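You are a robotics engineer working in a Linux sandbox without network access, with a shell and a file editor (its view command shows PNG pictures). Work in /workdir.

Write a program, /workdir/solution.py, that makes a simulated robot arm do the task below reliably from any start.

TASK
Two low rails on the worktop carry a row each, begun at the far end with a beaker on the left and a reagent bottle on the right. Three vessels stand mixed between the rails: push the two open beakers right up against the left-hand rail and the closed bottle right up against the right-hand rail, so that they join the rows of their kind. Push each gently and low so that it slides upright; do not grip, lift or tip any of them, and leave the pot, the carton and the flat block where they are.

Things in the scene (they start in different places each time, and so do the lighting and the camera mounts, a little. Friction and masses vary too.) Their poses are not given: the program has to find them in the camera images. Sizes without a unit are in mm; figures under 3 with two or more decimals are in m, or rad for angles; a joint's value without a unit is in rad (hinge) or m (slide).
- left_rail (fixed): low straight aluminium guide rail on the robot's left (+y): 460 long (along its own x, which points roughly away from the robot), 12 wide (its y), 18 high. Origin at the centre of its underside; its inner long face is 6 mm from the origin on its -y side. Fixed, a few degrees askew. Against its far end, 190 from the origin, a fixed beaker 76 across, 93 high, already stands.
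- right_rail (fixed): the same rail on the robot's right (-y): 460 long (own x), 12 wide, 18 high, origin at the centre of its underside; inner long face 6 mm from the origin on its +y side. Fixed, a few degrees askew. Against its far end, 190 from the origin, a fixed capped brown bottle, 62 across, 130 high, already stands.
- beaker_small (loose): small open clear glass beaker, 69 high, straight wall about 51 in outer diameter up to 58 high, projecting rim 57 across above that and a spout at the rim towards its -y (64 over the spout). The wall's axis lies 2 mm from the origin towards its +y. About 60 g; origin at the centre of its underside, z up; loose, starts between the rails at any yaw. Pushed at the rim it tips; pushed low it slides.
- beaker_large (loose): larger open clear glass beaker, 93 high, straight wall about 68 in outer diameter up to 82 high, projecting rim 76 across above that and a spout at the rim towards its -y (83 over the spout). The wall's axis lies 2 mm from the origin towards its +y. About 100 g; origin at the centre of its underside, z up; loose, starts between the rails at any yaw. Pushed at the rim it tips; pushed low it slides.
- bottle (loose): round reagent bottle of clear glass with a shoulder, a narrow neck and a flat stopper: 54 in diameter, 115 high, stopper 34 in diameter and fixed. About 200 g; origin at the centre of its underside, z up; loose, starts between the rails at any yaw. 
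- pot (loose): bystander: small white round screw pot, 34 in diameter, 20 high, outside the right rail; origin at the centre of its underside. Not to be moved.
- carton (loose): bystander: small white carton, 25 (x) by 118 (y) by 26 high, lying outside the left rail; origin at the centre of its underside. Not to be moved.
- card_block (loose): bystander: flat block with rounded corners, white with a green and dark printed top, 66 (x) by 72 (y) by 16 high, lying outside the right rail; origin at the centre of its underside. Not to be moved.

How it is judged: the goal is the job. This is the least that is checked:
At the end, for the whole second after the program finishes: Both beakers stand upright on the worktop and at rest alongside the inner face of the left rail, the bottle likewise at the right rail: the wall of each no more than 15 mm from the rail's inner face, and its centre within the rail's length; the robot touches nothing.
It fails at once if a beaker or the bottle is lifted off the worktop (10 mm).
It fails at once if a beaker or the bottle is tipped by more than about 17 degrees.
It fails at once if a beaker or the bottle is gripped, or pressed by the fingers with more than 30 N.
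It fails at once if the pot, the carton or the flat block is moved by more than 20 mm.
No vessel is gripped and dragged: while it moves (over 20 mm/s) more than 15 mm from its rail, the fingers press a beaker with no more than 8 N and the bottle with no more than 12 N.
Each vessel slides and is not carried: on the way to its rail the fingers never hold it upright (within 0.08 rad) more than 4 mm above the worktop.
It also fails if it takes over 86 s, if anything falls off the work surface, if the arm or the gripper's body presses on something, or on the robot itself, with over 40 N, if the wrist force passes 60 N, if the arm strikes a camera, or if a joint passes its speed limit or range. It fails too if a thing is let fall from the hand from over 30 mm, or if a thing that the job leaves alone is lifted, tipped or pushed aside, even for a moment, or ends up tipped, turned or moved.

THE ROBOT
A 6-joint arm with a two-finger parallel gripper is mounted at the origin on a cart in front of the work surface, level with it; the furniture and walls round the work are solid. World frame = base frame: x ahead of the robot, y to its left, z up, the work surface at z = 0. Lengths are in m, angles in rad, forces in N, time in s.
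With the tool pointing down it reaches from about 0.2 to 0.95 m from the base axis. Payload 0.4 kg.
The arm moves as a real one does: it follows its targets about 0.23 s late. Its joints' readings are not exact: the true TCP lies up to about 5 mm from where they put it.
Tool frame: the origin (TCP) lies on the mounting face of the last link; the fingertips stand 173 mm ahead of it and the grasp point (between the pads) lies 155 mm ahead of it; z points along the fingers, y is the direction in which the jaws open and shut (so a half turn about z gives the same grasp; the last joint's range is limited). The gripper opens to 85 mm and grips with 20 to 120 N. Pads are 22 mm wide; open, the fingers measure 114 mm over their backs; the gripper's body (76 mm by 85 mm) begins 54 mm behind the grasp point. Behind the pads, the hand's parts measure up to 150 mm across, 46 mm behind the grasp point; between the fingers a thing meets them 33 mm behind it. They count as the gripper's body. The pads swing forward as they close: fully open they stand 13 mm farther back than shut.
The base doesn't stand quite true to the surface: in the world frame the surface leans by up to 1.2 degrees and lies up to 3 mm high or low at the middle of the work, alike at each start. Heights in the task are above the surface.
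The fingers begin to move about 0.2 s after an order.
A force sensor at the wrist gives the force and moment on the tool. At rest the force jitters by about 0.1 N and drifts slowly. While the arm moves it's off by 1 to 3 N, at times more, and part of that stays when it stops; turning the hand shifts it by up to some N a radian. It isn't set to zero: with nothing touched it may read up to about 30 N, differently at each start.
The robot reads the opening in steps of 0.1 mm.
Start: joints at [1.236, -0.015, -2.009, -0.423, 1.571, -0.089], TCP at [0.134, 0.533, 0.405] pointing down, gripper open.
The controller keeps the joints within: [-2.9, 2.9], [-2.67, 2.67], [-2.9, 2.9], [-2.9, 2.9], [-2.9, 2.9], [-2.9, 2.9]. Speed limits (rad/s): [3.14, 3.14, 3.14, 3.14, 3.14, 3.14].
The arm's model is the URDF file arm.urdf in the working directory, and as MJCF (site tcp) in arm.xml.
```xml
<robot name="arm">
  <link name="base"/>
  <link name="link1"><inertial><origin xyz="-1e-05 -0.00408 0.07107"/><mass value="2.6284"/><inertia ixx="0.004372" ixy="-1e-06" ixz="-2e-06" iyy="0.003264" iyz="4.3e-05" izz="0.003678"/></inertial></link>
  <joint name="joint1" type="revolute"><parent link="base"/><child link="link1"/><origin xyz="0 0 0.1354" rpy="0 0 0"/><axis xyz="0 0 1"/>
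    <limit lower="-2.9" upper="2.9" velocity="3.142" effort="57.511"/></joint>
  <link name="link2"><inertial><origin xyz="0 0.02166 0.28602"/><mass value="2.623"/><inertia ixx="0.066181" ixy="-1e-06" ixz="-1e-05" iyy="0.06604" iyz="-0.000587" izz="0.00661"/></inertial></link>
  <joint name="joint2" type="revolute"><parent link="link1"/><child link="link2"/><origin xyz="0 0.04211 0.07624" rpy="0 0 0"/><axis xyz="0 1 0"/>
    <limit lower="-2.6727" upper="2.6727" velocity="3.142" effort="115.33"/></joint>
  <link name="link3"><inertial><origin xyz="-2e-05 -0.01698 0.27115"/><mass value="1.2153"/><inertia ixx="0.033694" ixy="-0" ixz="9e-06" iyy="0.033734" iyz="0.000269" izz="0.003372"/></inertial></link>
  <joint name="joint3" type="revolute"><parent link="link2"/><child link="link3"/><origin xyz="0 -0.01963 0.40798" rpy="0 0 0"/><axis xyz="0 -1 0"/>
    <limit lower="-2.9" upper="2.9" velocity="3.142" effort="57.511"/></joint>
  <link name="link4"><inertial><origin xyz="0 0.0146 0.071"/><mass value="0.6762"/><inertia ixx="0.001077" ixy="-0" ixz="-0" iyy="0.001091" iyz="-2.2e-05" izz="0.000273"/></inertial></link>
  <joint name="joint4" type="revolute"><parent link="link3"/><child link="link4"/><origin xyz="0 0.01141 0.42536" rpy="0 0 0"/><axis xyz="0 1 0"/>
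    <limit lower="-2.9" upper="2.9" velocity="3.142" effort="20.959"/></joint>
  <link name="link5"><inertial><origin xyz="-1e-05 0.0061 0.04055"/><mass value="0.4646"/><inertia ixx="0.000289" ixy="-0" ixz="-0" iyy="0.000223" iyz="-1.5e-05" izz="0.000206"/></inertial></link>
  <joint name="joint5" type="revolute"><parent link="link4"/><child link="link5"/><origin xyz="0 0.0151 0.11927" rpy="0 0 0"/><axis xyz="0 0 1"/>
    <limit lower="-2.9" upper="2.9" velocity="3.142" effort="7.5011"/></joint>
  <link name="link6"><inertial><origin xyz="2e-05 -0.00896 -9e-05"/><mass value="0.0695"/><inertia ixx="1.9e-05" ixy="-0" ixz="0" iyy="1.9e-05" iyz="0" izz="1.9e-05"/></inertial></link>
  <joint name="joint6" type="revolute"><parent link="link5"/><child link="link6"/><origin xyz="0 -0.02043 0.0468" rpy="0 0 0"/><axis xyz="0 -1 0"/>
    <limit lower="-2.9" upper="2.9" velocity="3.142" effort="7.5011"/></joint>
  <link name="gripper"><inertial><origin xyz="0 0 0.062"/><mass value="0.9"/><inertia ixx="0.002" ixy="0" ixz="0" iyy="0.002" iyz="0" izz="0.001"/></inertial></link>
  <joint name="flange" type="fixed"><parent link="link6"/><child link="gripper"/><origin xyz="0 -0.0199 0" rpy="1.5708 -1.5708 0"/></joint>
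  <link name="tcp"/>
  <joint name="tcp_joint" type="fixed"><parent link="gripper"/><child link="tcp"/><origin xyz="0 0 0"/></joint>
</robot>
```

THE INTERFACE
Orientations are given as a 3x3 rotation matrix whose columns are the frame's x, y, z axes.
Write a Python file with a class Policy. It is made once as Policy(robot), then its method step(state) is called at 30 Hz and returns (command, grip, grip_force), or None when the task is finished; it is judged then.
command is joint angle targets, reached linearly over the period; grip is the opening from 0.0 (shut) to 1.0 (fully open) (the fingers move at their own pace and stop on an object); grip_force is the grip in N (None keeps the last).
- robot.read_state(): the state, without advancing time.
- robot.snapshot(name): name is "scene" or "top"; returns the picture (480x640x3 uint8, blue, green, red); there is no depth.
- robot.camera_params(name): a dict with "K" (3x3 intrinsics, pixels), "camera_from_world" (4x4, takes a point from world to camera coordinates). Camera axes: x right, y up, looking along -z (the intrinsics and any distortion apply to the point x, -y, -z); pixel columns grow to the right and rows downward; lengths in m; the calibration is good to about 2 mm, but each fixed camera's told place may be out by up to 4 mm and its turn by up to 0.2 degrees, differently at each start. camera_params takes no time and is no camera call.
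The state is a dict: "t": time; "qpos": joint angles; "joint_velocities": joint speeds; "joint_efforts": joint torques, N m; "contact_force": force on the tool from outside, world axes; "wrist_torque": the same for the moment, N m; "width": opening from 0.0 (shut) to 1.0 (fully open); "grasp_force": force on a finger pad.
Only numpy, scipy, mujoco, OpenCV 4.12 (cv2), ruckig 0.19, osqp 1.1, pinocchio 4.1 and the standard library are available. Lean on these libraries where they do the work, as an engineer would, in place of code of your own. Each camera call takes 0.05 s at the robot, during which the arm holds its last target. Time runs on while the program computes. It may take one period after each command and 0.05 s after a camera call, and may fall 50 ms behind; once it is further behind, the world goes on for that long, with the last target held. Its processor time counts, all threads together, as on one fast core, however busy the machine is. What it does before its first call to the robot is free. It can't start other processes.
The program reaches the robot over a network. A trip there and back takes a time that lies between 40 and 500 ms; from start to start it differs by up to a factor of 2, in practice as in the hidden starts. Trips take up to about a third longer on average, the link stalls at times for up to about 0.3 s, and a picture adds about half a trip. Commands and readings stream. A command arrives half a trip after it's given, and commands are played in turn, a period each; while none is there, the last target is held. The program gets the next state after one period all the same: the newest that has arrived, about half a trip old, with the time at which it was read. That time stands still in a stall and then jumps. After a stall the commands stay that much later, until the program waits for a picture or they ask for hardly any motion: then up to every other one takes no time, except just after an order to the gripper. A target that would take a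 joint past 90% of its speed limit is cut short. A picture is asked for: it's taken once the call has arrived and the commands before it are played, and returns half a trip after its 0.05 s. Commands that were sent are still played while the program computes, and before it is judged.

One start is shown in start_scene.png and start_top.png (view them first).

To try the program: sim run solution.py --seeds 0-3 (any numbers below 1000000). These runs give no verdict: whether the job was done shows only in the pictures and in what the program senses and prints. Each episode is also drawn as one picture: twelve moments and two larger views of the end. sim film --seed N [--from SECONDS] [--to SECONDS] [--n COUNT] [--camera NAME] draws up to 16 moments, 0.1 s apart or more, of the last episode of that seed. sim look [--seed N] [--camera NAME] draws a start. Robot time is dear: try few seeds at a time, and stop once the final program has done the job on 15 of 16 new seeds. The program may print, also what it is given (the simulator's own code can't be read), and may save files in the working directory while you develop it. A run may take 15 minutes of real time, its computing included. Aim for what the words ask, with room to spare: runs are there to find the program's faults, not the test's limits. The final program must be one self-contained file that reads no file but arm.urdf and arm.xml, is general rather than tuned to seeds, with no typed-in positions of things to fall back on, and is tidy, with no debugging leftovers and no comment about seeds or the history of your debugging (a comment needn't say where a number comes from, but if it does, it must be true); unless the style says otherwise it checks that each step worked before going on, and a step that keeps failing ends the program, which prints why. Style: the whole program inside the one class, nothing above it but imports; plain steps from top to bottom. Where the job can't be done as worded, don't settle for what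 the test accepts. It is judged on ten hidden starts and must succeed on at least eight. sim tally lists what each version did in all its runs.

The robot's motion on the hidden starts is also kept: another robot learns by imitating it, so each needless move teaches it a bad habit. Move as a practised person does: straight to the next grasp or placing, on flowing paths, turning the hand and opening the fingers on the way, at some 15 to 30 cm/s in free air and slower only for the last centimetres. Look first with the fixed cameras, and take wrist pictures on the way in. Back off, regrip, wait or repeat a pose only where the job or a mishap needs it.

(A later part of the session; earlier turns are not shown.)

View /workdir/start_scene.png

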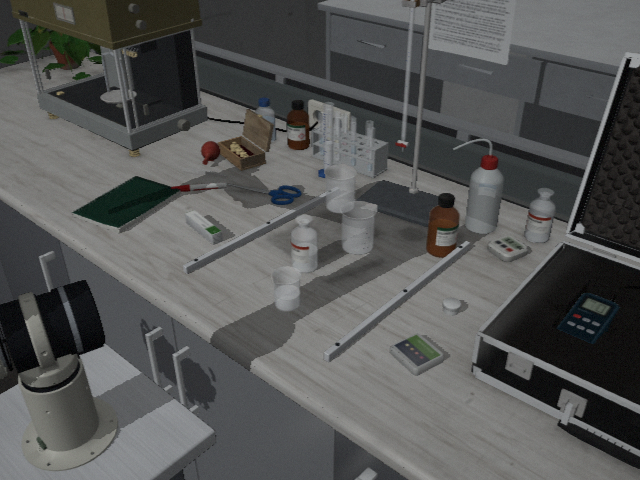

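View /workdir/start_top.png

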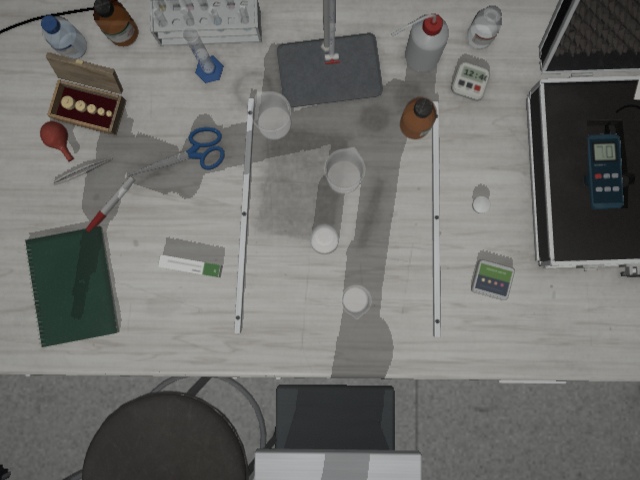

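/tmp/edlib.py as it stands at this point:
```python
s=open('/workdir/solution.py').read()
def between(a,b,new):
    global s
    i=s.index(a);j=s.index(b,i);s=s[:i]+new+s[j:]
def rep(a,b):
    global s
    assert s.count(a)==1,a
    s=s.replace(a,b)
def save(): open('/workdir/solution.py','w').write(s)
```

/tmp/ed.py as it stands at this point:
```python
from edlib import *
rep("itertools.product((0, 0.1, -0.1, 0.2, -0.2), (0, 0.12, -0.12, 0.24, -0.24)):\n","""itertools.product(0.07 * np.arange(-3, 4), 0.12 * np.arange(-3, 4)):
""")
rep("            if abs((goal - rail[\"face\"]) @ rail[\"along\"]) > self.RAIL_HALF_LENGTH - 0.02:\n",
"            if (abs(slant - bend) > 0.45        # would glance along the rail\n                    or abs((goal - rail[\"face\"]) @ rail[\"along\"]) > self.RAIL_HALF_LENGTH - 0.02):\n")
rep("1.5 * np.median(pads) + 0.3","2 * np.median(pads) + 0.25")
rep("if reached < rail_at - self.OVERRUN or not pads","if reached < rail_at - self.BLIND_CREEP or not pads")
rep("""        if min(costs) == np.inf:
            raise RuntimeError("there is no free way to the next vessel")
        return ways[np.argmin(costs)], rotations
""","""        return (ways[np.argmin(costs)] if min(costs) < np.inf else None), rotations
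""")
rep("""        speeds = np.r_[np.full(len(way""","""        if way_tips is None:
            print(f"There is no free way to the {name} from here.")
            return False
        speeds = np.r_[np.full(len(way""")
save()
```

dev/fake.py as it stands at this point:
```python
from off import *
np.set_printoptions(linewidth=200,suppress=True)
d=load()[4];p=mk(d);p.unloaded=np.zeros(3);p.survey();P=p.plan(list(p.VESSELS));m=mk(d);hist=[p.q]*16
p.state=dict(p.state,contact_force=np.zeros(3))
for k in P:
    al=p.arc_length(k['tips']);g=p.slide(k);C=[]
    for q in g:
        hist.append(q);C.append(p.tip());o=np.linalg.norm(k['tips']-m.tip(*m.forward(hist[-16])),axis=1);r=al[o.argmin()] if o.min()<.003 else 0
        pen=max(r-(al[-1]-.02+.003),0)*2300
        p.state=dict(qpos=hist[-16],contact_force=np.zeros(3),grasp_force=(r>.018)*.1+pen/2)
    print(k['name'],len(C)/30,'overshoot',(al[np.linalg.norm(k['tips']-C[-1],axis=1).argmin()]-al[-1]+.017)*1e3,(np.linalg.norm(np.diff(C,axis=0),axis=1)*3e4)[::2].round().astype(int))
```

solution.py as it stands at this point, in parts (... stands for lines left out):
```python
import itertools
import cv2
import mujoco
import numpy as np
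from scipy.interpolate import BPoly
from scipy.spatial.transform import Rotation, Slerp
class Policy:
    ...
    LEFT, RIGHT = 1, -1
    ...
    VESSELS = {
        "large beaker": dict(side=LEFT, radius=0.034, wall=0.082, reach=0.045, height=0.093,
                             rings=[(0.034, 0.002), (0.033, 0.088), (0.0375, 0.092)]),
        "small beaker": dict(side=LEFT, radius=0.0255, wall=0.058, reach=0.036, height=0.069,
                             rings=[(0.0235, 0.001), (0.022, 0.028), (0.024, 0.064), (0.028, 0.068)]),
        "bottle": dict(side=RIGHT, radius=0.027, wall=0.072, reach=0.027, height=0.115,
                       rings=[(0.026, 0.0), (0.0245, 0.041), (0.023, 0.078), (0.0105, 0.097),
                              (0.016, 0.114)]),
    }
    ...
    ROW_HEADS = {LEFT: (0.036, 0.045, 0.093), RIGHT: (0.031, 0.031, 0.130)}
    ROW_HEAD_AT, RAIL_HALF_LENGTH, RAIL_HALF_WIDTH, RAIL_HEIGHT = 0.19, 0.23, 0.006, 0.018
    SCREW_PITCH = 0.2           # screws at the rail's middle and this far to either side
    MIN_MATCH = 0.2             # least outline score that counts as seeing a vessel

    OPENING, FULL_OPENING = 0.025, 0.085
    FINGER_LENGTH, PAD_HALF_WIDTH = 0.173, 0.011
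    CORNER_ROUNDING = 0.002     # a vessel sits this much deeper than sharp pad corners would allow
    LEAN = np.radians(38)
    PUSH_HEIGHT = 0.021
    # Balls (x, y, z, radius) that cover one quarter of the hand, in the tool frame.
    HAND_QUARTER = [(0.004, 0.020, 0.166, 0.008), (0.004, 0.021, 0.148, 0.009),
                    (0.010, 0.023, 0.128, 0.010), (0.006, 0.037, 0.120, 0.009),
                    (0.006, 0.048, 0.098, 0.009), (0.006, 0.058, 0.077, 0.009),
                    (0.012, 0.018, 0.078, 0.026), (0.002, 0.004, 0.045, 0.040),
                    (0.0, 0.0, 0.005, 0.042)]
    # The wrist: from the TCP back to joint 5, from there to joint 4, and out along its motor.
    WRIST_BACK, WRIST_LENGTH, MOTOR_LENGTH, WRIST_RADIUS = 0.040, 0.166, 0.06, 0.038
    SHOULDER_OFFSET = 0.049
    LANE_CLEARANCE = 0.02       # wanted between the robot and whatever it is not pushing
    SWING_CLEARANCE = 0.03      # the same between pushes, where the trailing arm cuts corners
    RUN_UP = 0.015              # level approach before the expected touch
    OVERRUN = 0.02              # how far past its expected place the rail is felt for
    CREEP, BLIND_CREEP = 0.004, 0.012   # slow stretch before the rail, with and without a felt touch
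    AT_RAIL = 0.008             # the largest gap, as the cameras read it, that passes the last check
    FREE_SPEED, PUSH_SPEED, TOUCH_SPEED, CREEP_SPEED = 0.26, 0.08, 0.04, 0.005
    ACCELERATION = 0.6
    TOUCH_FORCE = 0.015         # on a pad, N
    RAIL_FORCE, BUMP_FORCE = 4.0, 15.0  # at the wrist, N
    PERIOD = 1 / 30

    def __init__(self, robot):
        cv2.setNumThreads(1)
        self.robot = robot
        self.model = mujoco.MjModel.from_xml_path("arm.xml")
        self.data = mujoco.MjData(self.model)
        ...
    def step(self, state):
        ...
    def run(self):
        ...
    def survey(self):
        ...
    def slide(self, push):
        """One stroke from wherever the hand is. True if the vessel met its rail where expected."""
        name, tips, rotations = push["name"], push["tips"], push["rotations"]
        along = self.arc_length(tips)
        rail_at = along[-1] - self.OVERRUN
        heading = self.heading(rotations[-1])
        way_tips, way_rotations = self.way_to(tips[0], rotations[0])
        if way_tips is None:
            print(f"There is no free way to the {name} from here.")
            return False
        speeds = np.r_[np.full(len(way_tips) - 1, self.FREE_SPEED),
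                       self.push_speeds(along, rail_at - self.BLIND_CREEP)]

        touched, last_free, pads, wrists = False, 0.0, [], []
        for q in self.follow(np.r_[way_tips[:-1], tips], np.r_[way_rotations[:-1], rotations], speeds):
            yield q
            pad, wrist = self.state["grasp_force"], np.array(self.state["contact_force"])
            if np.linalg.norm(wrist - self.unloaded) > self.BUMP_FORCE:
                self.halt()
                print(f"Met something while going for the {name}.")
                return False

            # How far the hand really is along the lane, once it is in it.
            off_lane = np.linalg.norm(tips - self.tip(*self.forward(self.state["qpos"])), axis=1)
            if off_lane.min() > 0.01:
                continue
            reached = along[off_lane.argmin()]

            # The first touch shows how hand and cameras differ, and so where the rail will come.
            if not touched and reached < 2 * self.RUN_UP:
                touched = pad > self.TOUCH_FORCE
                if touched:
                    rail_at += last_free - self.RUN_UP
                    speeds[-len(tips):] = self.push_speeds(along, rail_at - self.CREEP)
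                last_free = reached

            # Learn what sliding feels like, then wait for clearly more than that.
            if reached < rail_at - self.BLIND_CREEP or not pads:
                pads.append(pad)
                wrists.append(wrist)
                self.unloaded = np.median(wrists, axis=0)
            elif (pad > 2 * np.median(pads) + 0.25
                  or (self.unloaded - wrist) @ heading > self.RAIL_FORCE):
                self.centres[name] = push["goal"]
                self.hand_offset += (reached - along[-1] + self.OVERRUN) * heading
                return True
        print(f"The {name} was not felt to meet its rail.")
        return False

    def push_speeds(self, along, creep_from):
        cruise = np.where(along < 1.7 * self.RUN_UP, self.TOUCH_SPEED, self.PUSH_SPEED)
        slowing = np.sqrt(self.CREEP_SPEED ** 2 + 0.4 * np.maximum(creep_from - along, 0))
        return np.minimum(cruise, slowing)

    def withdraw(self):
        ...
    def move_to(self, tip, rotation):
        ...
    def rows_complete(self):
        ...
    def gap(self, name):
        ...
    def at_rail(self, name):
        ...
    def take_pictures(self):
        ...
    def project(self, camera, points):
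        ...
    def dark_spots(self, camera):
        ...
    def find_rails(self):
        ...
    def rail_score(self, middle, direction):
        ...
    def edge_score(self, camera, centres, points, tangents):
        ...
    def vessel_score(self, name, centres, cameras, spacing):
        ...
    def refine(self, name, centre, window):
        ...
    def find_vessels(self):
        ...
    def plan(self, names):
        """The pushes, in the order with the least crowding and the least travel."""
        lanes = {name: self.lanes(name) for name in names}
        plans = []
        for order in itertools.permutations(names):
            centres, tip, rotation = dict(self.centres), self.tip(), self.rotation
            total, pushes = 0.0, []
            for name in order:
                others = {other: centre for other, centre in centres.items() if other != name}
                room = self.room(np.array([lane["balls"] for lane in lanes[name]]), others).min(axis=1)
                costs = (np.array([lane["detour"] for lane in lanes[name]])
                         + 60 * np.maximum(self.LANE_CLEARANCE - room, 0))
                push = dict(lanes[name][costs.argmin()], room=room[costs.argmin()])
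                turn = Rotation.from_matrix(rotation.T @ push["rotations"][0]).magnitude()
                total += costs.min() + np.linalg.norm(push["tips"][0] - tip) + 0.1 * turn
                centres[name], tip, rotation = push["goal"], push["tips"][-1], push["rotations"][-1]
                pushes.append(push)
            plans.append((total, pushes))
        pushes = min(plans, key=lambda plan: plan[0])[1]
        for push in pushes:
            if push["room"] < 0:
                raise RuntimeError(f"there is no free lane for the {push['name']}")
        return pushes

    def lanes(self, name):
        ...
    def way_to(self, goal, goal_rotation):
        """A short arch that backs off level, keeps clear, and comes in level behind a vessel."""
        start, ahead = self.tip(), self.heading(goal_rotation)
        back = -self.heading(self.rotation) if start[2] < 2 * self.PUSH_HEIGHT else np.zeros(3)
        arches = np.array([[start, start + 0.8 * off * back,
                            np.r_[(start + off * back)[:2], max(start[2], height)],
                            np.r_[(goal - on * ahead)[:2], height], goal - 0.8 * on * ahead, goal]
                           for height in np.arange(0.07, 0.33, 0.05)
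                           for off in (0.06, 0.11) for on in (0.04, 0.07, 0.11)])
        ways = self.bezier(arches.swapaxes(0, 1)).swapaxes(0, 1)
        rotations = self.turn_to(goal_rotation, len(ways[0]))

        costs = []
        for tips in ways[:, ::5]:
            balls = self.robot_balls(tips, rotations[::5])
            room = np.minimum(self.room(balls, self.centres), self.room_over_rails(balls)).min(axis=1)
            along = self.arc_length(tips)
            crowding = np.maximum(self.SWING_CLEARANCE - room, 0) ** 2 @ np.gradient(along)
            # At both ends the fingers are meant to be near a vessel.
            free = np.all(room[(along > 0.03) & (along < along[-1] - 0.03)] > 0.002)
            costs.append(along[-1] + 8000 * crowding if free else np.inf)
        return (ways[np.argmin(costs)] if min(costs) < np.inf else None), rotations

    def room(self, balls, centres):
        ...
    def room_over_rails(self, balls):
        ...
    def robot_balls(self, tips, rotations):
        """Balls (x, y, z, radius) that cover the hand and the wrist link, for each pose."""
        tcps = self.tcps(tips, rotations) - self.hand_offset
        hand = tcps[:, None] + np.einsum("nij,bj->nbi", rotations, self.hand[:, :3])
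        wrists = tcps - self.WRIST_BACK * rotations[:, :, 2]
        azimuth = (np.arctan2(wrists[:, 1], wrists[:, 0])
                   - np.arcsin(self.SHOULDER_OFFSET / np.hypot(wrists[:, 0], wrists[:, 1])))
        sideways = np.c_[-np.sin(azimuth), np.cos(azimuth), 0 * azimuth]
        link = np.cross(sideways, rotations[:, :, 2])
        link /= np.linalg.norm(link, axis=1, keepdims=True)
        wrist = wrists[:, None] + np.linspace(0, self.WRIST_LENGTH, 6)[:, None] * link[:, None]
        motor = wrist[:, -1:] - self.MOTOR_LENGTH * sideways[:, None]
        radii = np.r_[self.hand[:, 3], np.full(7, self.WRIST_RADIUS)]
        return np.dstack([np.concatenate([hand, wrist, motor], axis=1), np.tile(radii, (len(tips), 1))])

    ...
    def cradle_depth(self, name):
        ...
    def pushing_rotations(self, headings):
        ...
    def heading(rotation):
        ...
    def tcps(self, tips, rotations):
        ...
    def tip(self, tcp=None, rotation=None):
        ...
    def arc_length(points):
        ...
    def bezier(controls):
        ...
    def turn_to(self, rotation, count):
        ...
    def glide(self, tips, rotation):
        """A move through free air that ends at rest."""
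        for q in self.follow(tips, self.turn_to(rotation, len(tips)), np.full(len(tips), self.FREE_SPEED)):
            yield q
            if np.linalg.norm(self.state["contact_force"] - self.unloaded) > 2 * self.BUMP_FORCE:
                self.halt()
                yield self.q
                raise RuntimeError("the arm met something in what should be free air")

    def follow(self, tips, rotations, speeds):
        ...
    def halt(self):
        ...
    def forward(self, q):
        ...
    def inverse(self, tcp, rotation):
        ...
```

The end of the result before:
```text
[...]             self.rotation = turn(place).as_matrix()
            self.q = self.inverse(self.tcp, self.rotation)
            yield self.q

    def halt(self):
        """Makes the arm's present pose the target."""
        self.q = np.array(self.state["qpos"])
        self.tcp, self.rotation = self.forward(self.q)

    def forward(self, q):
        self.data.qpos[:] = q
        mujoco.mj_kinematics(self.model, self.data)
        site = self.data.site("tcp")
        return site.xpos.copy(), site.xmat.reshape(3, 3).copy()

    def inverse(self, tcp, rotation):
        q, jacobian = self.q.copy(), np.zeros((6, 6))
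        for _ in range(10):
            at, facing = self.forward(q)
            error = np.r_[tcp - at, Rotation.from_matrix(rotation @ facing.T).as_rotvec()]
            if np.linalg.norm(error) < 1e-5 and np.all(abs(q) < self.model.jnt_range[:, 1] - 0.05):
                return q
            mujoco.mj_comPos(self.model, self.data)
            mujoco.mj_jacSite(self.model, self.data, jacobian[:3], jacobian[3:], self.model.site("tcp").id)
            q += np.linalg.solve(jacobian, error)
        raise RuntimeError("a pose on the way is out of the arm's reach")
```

```bash
cd /workdir; cat > /tmp/ed.py <<'E'
from edlib import *
rep("    TOUCH_FORCE = 0.015         # on a pad, N\n    RAIL_FORCE, BUMP_FORCE = 4.0, 15.0  # at the wrist, N\n",
"""    PAD_TOUCH, PAD_RAIL = 0.015, 0.25   # N on a pad: first touch; rail, over twice the sliding force
    WRIST_RAIL, WRIST_BUMP = 4.0, 15.0  # N at the wrist: rail; something in the way
    LANE_WEIGHT, SWING_WEIGHT = 60, 8000    # what lack of clearance costs, as against travel
""")
rep("self.TOUCH_FORCE","self.PAD_TOUCH");rep("np.median(pads) + 0.25","np.median(pads) + self.PAD_RAIL");rep("self.RAIL_FORCE","self.WRIST_RAIL")
rep("> self.BUMP_FORCE","> self.WRIST_BUMP");rep("2 * self.BUMP_FORCE","2 * self.WRIST_BUMP")
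rep("+ 60 * np.max","+ self.LANE_WEIGHT * np.max");rep("+ 8000 * crowding","+ self.SWING_WEIGHT * crowding")
rep("that cover one quarter","that stand for one quarter");rep("that cover the hand and","that stand for the hand and")
rep("    ACCELERATION = 0.6\n","    ACCELERATION, PUSH_BRAKING = 0.6, 0.2\n")
rep("** 2 + 0.4 * np.max","** 2 + 2 * self.PUSH_BRAKING * np.max")
save()
E
python /tmp/ed.py; python dev/fake.py | cut -c1-70 | grep oversh; sim run solution.py --seeds 5000-5007 --film
```

```text
bottle 7.133333333333334 overshoot 2.9999999999999334 [ 12  40  80 120
large beaker 5.966666666666667 overshoot 6.999999999999937 [ 12  40  8
small beaker 5.333333333333333 overshoot -1.0000000000001257 [ 12  40 
seed 5000: ran (22.45 s, 0.28 s of it while the program computed)
  peaks (forces smoothed over 0.04 s; joint_speed as a share of its limit): {'wrist_N': 6.88, 'joint_speed': 0.49}
  printed:
    Done. Gaps to the rails, mm: {'large beaker': 0.6, 'small beaker': 2.2, 'bottle': -1.7}
seed 5001: ran (24.67 s, 0.23 s of it while the program computed)
  peaks (forces smoothed over 0.04 s; joint_speed as a share of its limit): {'wrist_N': 7.7, 'joint_speed': 0.46}
  printed:
    Done. Gaps to the rails, mm: {'large beaker': 0.6, 'small beaker': -0.3, 'bottle': -1.0}
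seed 5002: ran (24.54 s, 0.28 s of it while the program computed)
  peaks (forces smoothed over 0.04 s; joint_speed as a share of its limit): {'wrist_N': 7.88, 'joint_speed': 0.52}
  printed:
    Done. Gaps to the rails, mm: {'large beaker': 2.7, 'small beaker': 2.4, 'bottle': -0.6}
seed 5003: ran (22.73 s, 0.33 s of it while the program computed)
  peaks (forces smoothed over 0.04 s; joint_speed as a share of its limit): {'wrist_N': 8.21, 'joint_speed': 0.43}
  printed:
    Done. Gaps to the rails, mm: {'large beaker': 0.4, 'small beaker': 0.1, 'bottle': -1.7}
seed 5004: ran (24.87 s, 0.28 s of it while the program computed)
  peaks (forces smoothed over 0.04 s; joint_speed as a share of its limit): {'wrist_N': 7.24, 'joint_speed': 0.47}
  printed:
    Done. Gaps to the rails, mm: {'large beaker': -0.3, 'small beaker': -0.3, 'bottle': -0.6}
seed 5005: ran (24.08 s, 0.27 s of it while the program computed)
  peaks (forces smoothed over 0.04 s; joint_speed as a share of its limit): {'wrist_N': 8.42, 'joint_speed': 0.52}
  printed:
    Done. Gaps to the rails, mm: {'large beaker': 0.9, 'small beaker': -0.0, 'bottle': -0.1}
seed 5006: ran (24.83 s, 0.28 s of it while the program computed)
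  peaks (forces smoothed over 0.04 s; joint_speed as a share of its limit): {'wrist_N': 11.07, 'joint_speed': 0.4}
  printed:
    Done. Gaps to the rails, mm: {'large beaker': 1.2, 'small beaker': 0.3, 'bottle': 0.9}
seed 5007: ran (24.25 s, 0.23 s of it while the program computed)
  peaks (forces smoothed over 0.04 s; joint_speed as a share of its limit): {'wrist_N': 7.49, 'joint_speed': 0.5}
  printed:
    Done. Gaps to the rails, mm: {'large beaker': 1.8, 'small beaker': -0.6, 'bottle': -1.1}
seed 5000 drawn, picture: /workdir/pics/film_83_5000.png
seed 5001 drawn, picture: /workdir/pics/film_83_5001.png
seed 5002 drawn, picture: /workdir/pics/film_83_5002.png
seed 5003 drawn, picture: /workdir/pics/film_83_5003.png
seed 5004 drawn, picture: /workdir/pics/film_83_5004.png
seed 5005 drawn, picture: /workdir/pics/film_83_5005.png
seed 5006 drawn, picture: /workdir/pics/film_83_5006.png
seed 5007 drawn, picture: /workdir/pics/film_83_5007.png
8 run
```

```bash
cd /workdir; sim run solution.py --seeds 5008-5015 --film | grep -v drawn; python - <<'E'
import cv2,glob,numpy as np
F=sorted(glob.glob('pics/film_*_50[01]?.png'),key=lambda f:f[-8:]);print(len(F))
I=[cv2.imread(f) for f in F]
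T=[cv2.resize(a[750:1030,130:490],None,fx=1.3,fy=1.3,interpolation=cv2.INTER_CUBIC) for a in I]
cv2.imwrite('/tmp/e.png',np.vstack([np.hstack(T[i:i+4]) for i in range(0,16,4)]))
T=[cv2.resize(a[790:1040,750:1100],None,fx=1.35,fy=1.35,interpolation=cv2.INTER_CUBIC) for a in I]
cv2.imwrite('/tmp/e2.png',np.vstack([np.hstack(T[i:i+4]) for i in range(0,16,4)]))
E
sim tally
```

View /tmp/e.png

View /tmp/e2.png

```text
seed 5008: ran (24.52 s, 0.32 s of it while the program computed)
  peaks (forces smoothed over 0.04 s; joint_speed as a share of its limit): {'wrist_N': 8.32, 'joint_speed': 0.47}
  printed:
    Done. Gaps to the rails, mm: {'large beaker': 2.0, 'small beaker': -0.4, 'bottle': -0.0}
seed 5009: ran (25.16 s, 0.26 s of it while the program computed)
  peaks (forces smoothed over 0.04 s; joint_speed as a share of its limit): {'wrist_N': 8.42, 'joint_speed': 0.45}
  printed:
    Done. Gaps to the rails, mm: {'large beaker': 0.6, 'small beaker': 1.5, 'bottle': 0.7}
seed 5010: ran (24.51 s, 0.29 s of it while the program computed)
  peaks (forces smoothed over 0.04 s; joint_speed as a share of its limit): {'wrist_N': 7.28, 'joint_speed': 0.47}
  printed:
    Done. Gaps to the rails, mm: {'large beaker': 2.8, 'small beaker': 3.2, 'bottle': -2.5}
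seed 5011: ran (22.93 s, 0.25 s of it while the program computed)
  peaks (forces smoothed over 0.04 s; joint_speed as a share of its limit): {'wrist_N': 7.33, 'joint_speed': 0.45}
  printed:
    Done. Gaps to the rails, mm: {'large beaker': 0.7, 'small beaker': -1.1, 'bottle': -0.6}
seed 5012: ran (24.85 s, 0.27 s of it while the program computed)
  peaks (forces smoothed over 0.04 s; joint_speed as a share of its limit): {'wrist_N': 8.11, 'joint_speed': 0.56}
  printed:
    Done. Gaps to the rails, mm: {'large beaker': 1.8, 'small beaker': 0.6, 'bottle': 0.2}
seed 5013: ran (22.28 s, 0.3 s of it while the program computed)
  peaks (forces smoothed over 0.04 s; joint_speed as a share of its limit): {'wrist_N': 7.73, 'joint_speed': 0.52}
  printed:
    Done. Gaps to the rails, mm: {'large beaker': 1.6, 'small beaker': 1.3, 'bottle': -1.2}
seed 5014: ran (23.49 s, 0.18 s of it while the program computed)
  peaks (forces smoothed over 0.04 s; joint_speed as a share of its limit): {'wrist_N': 8.66, 'joint_speed': 0.36}
  printed:
    Done. Gaps to the rails, mm: {'large beaker': 1.8, 'small beaker': 1.5, 'bottle': 0.2}
seed 5015: ran (21.64 s, 0.27 s of it while the program computed)
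  peaks (forces smoothed over 0.04 s; joint_speed as a share of its limit): {'wrist_N': 8.51, 'joint_speed': 0.45}
  printed:
    Done. Gaps to the rails, mm: {'large beaker': 1.2, 'small beaker': 0.9, 'bottle': 1.8}
8 run
16
version 1, dev/cap.py: 4 runs, on seeds 0-3; peak wrist force 1 N, highest fall 0 mm, largest shift of a thing to be left alone 0 mm
version 2, dev/cap.py: 56 runs, on seeds 4-23,100-135; peak wrist force 1 N, highest fall 0 mm, largest shift of a thing to be left alone 0 mm
version 3, dev/run.py: 2 runs, on seeds 0-1; peak wrist force 11 N, highest fall 0 mm, largest shift of a thing to be left alone 0 mm
version 4, dev/run.py: 4 runs, on seeds 2,4,15-16; peak wrist force 46 N, highest fall 0 mm, largest shift of a thing to be left alone 0 mm
version 5, dev/run.py: 2 runs, on seeds 4,16; peak wrist force 8 N, highest fall 0 mm, largest shift of a thing to be left alone 0 mm
version 6, dev/run.py: 4 runs, on seeds 2,9,15,21; peak wrist force 8 N, highest fall 0 mm, largest shift of a thing to be left alone 0 mm
version 7, dev/run.py: 3 runs, on seeds 21,103,135; peak wrist force 12 N, highest fall 0 mm, largest shift of a thing to be left alone 0 mm
version 8, solution.py as it stands: 16 runs, on seeds 5000-5015; peak wrist force 11 N, highest fall 0 mm, largest shift of a thing to be left alone 0 mm
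```

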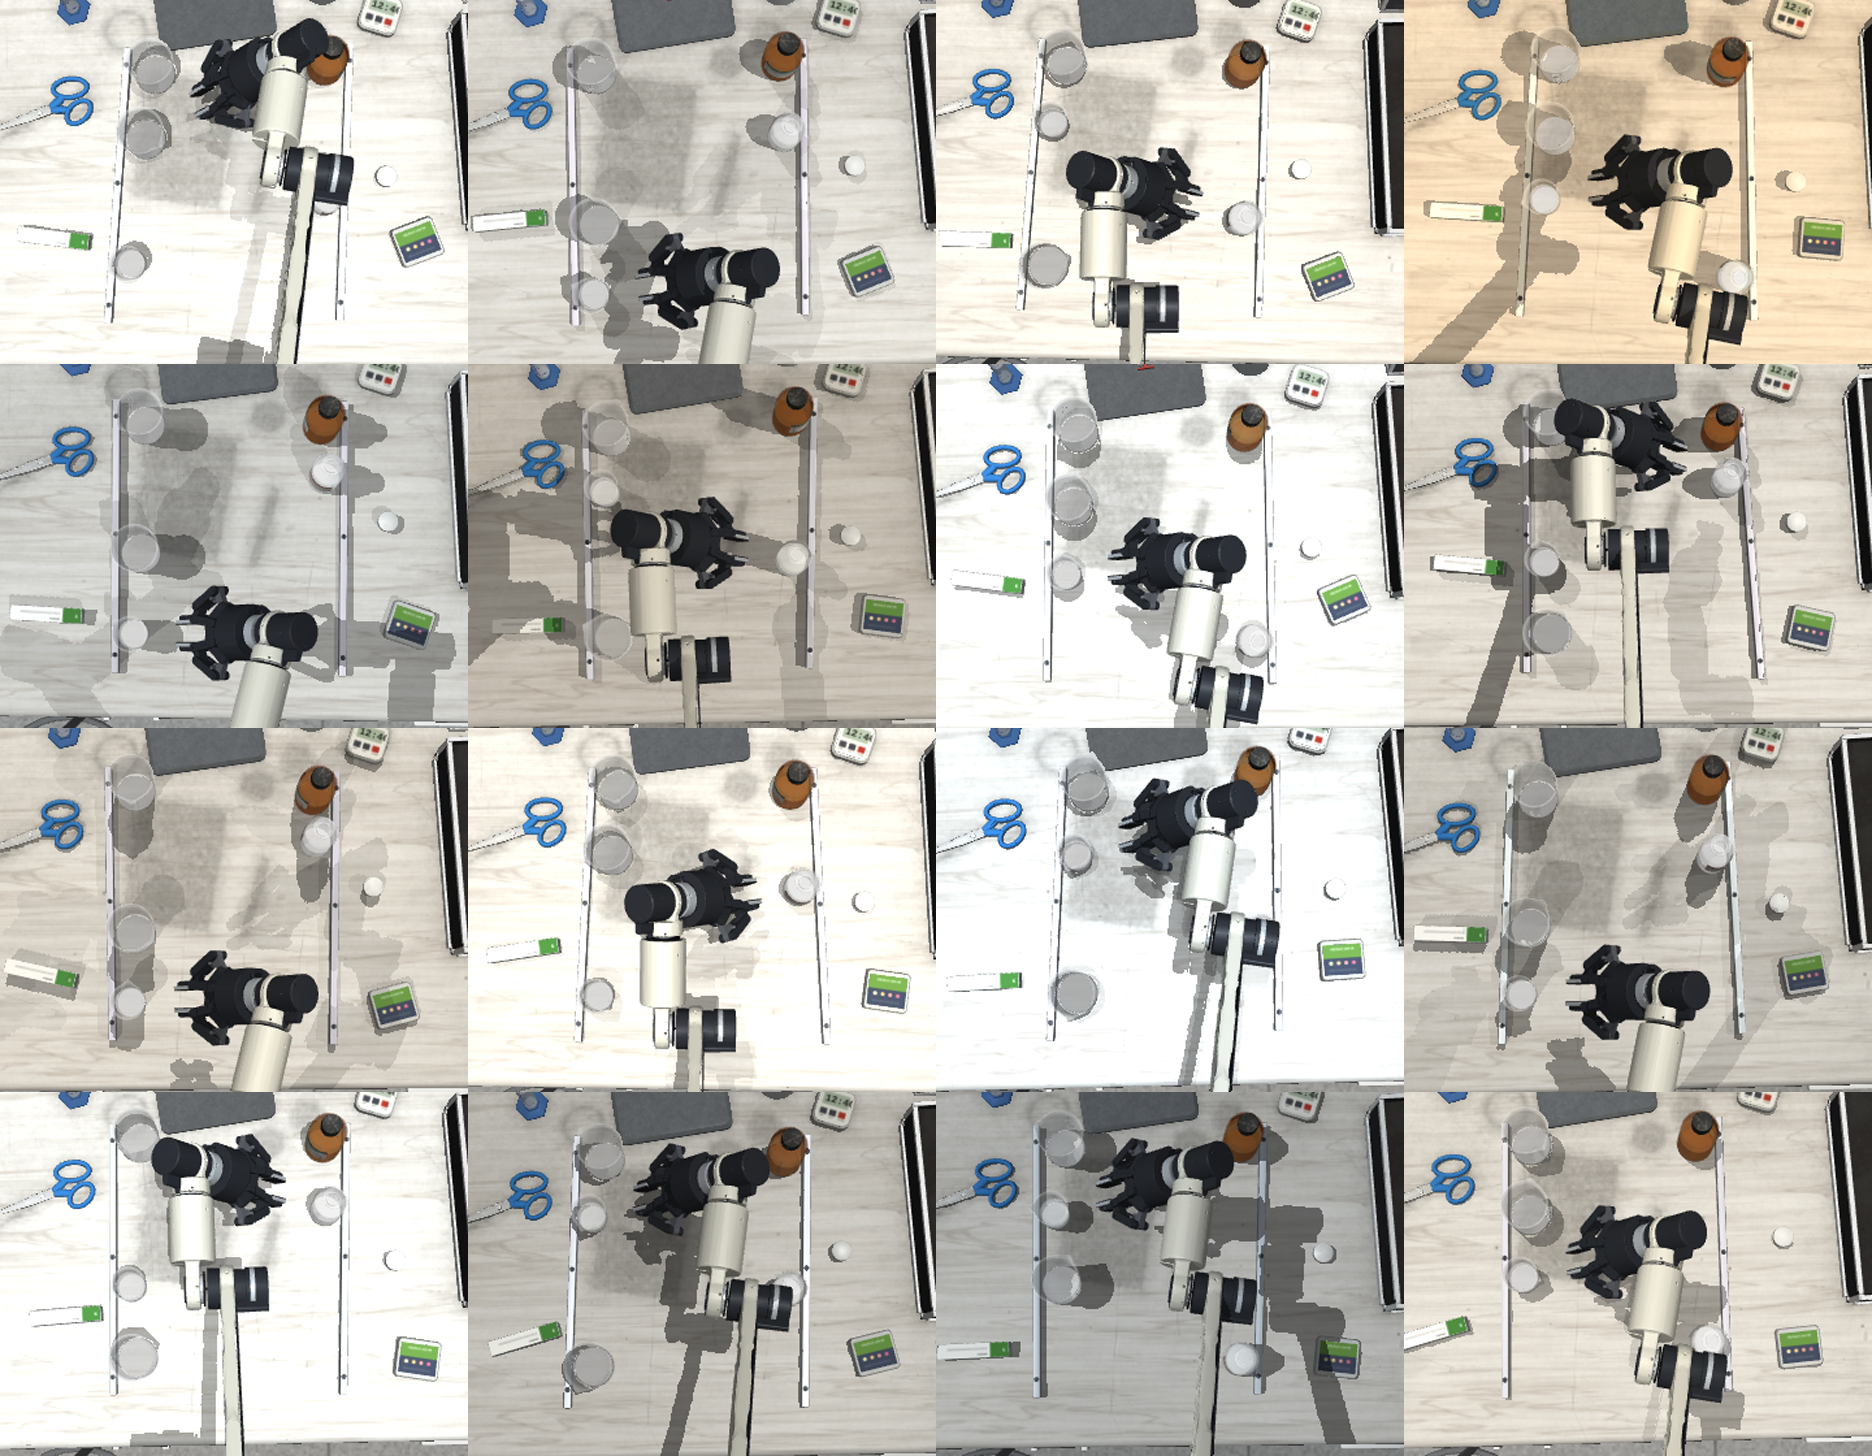

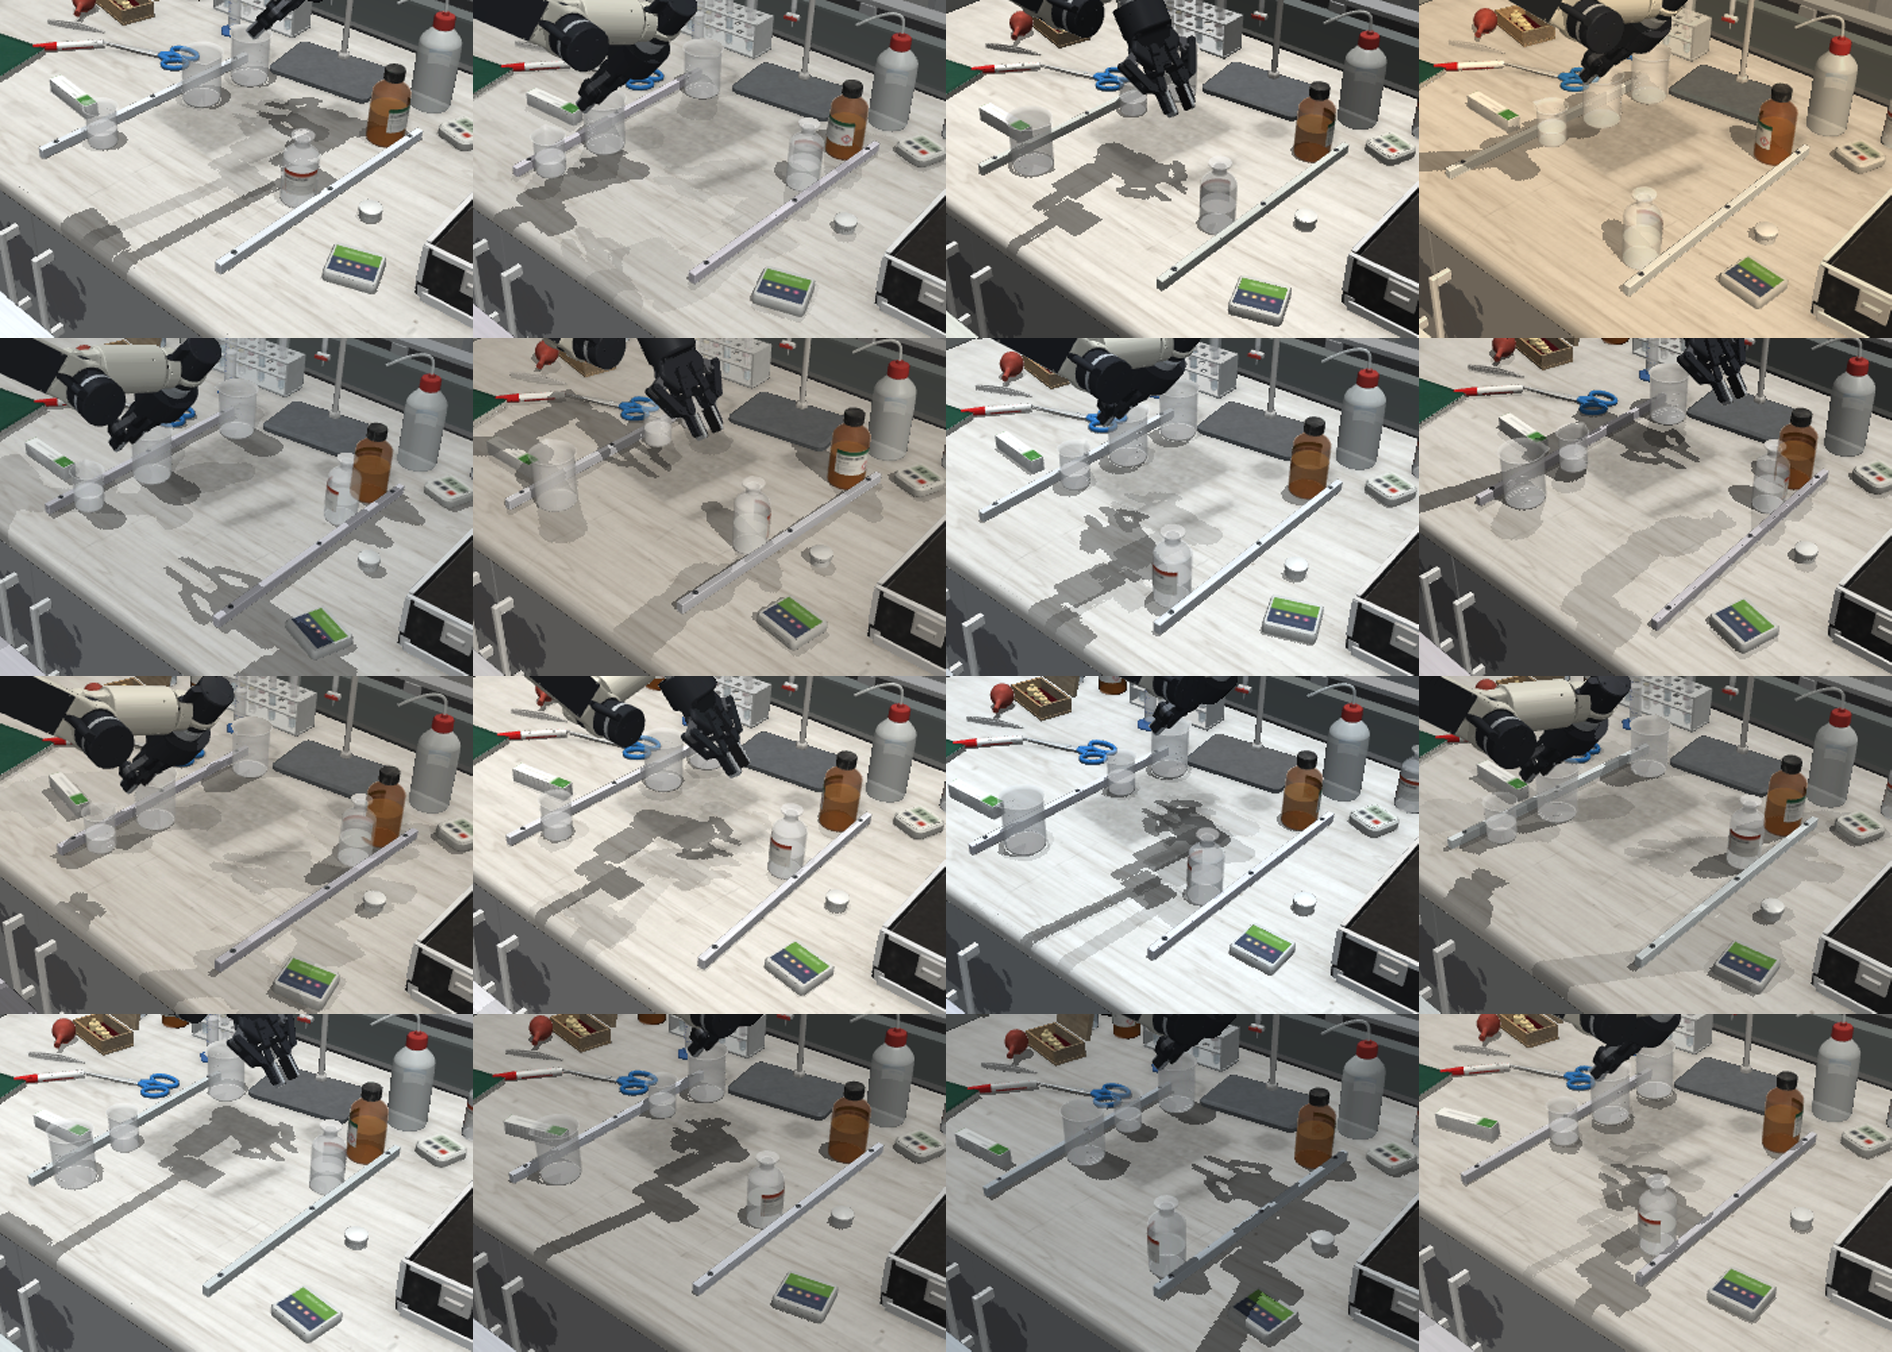

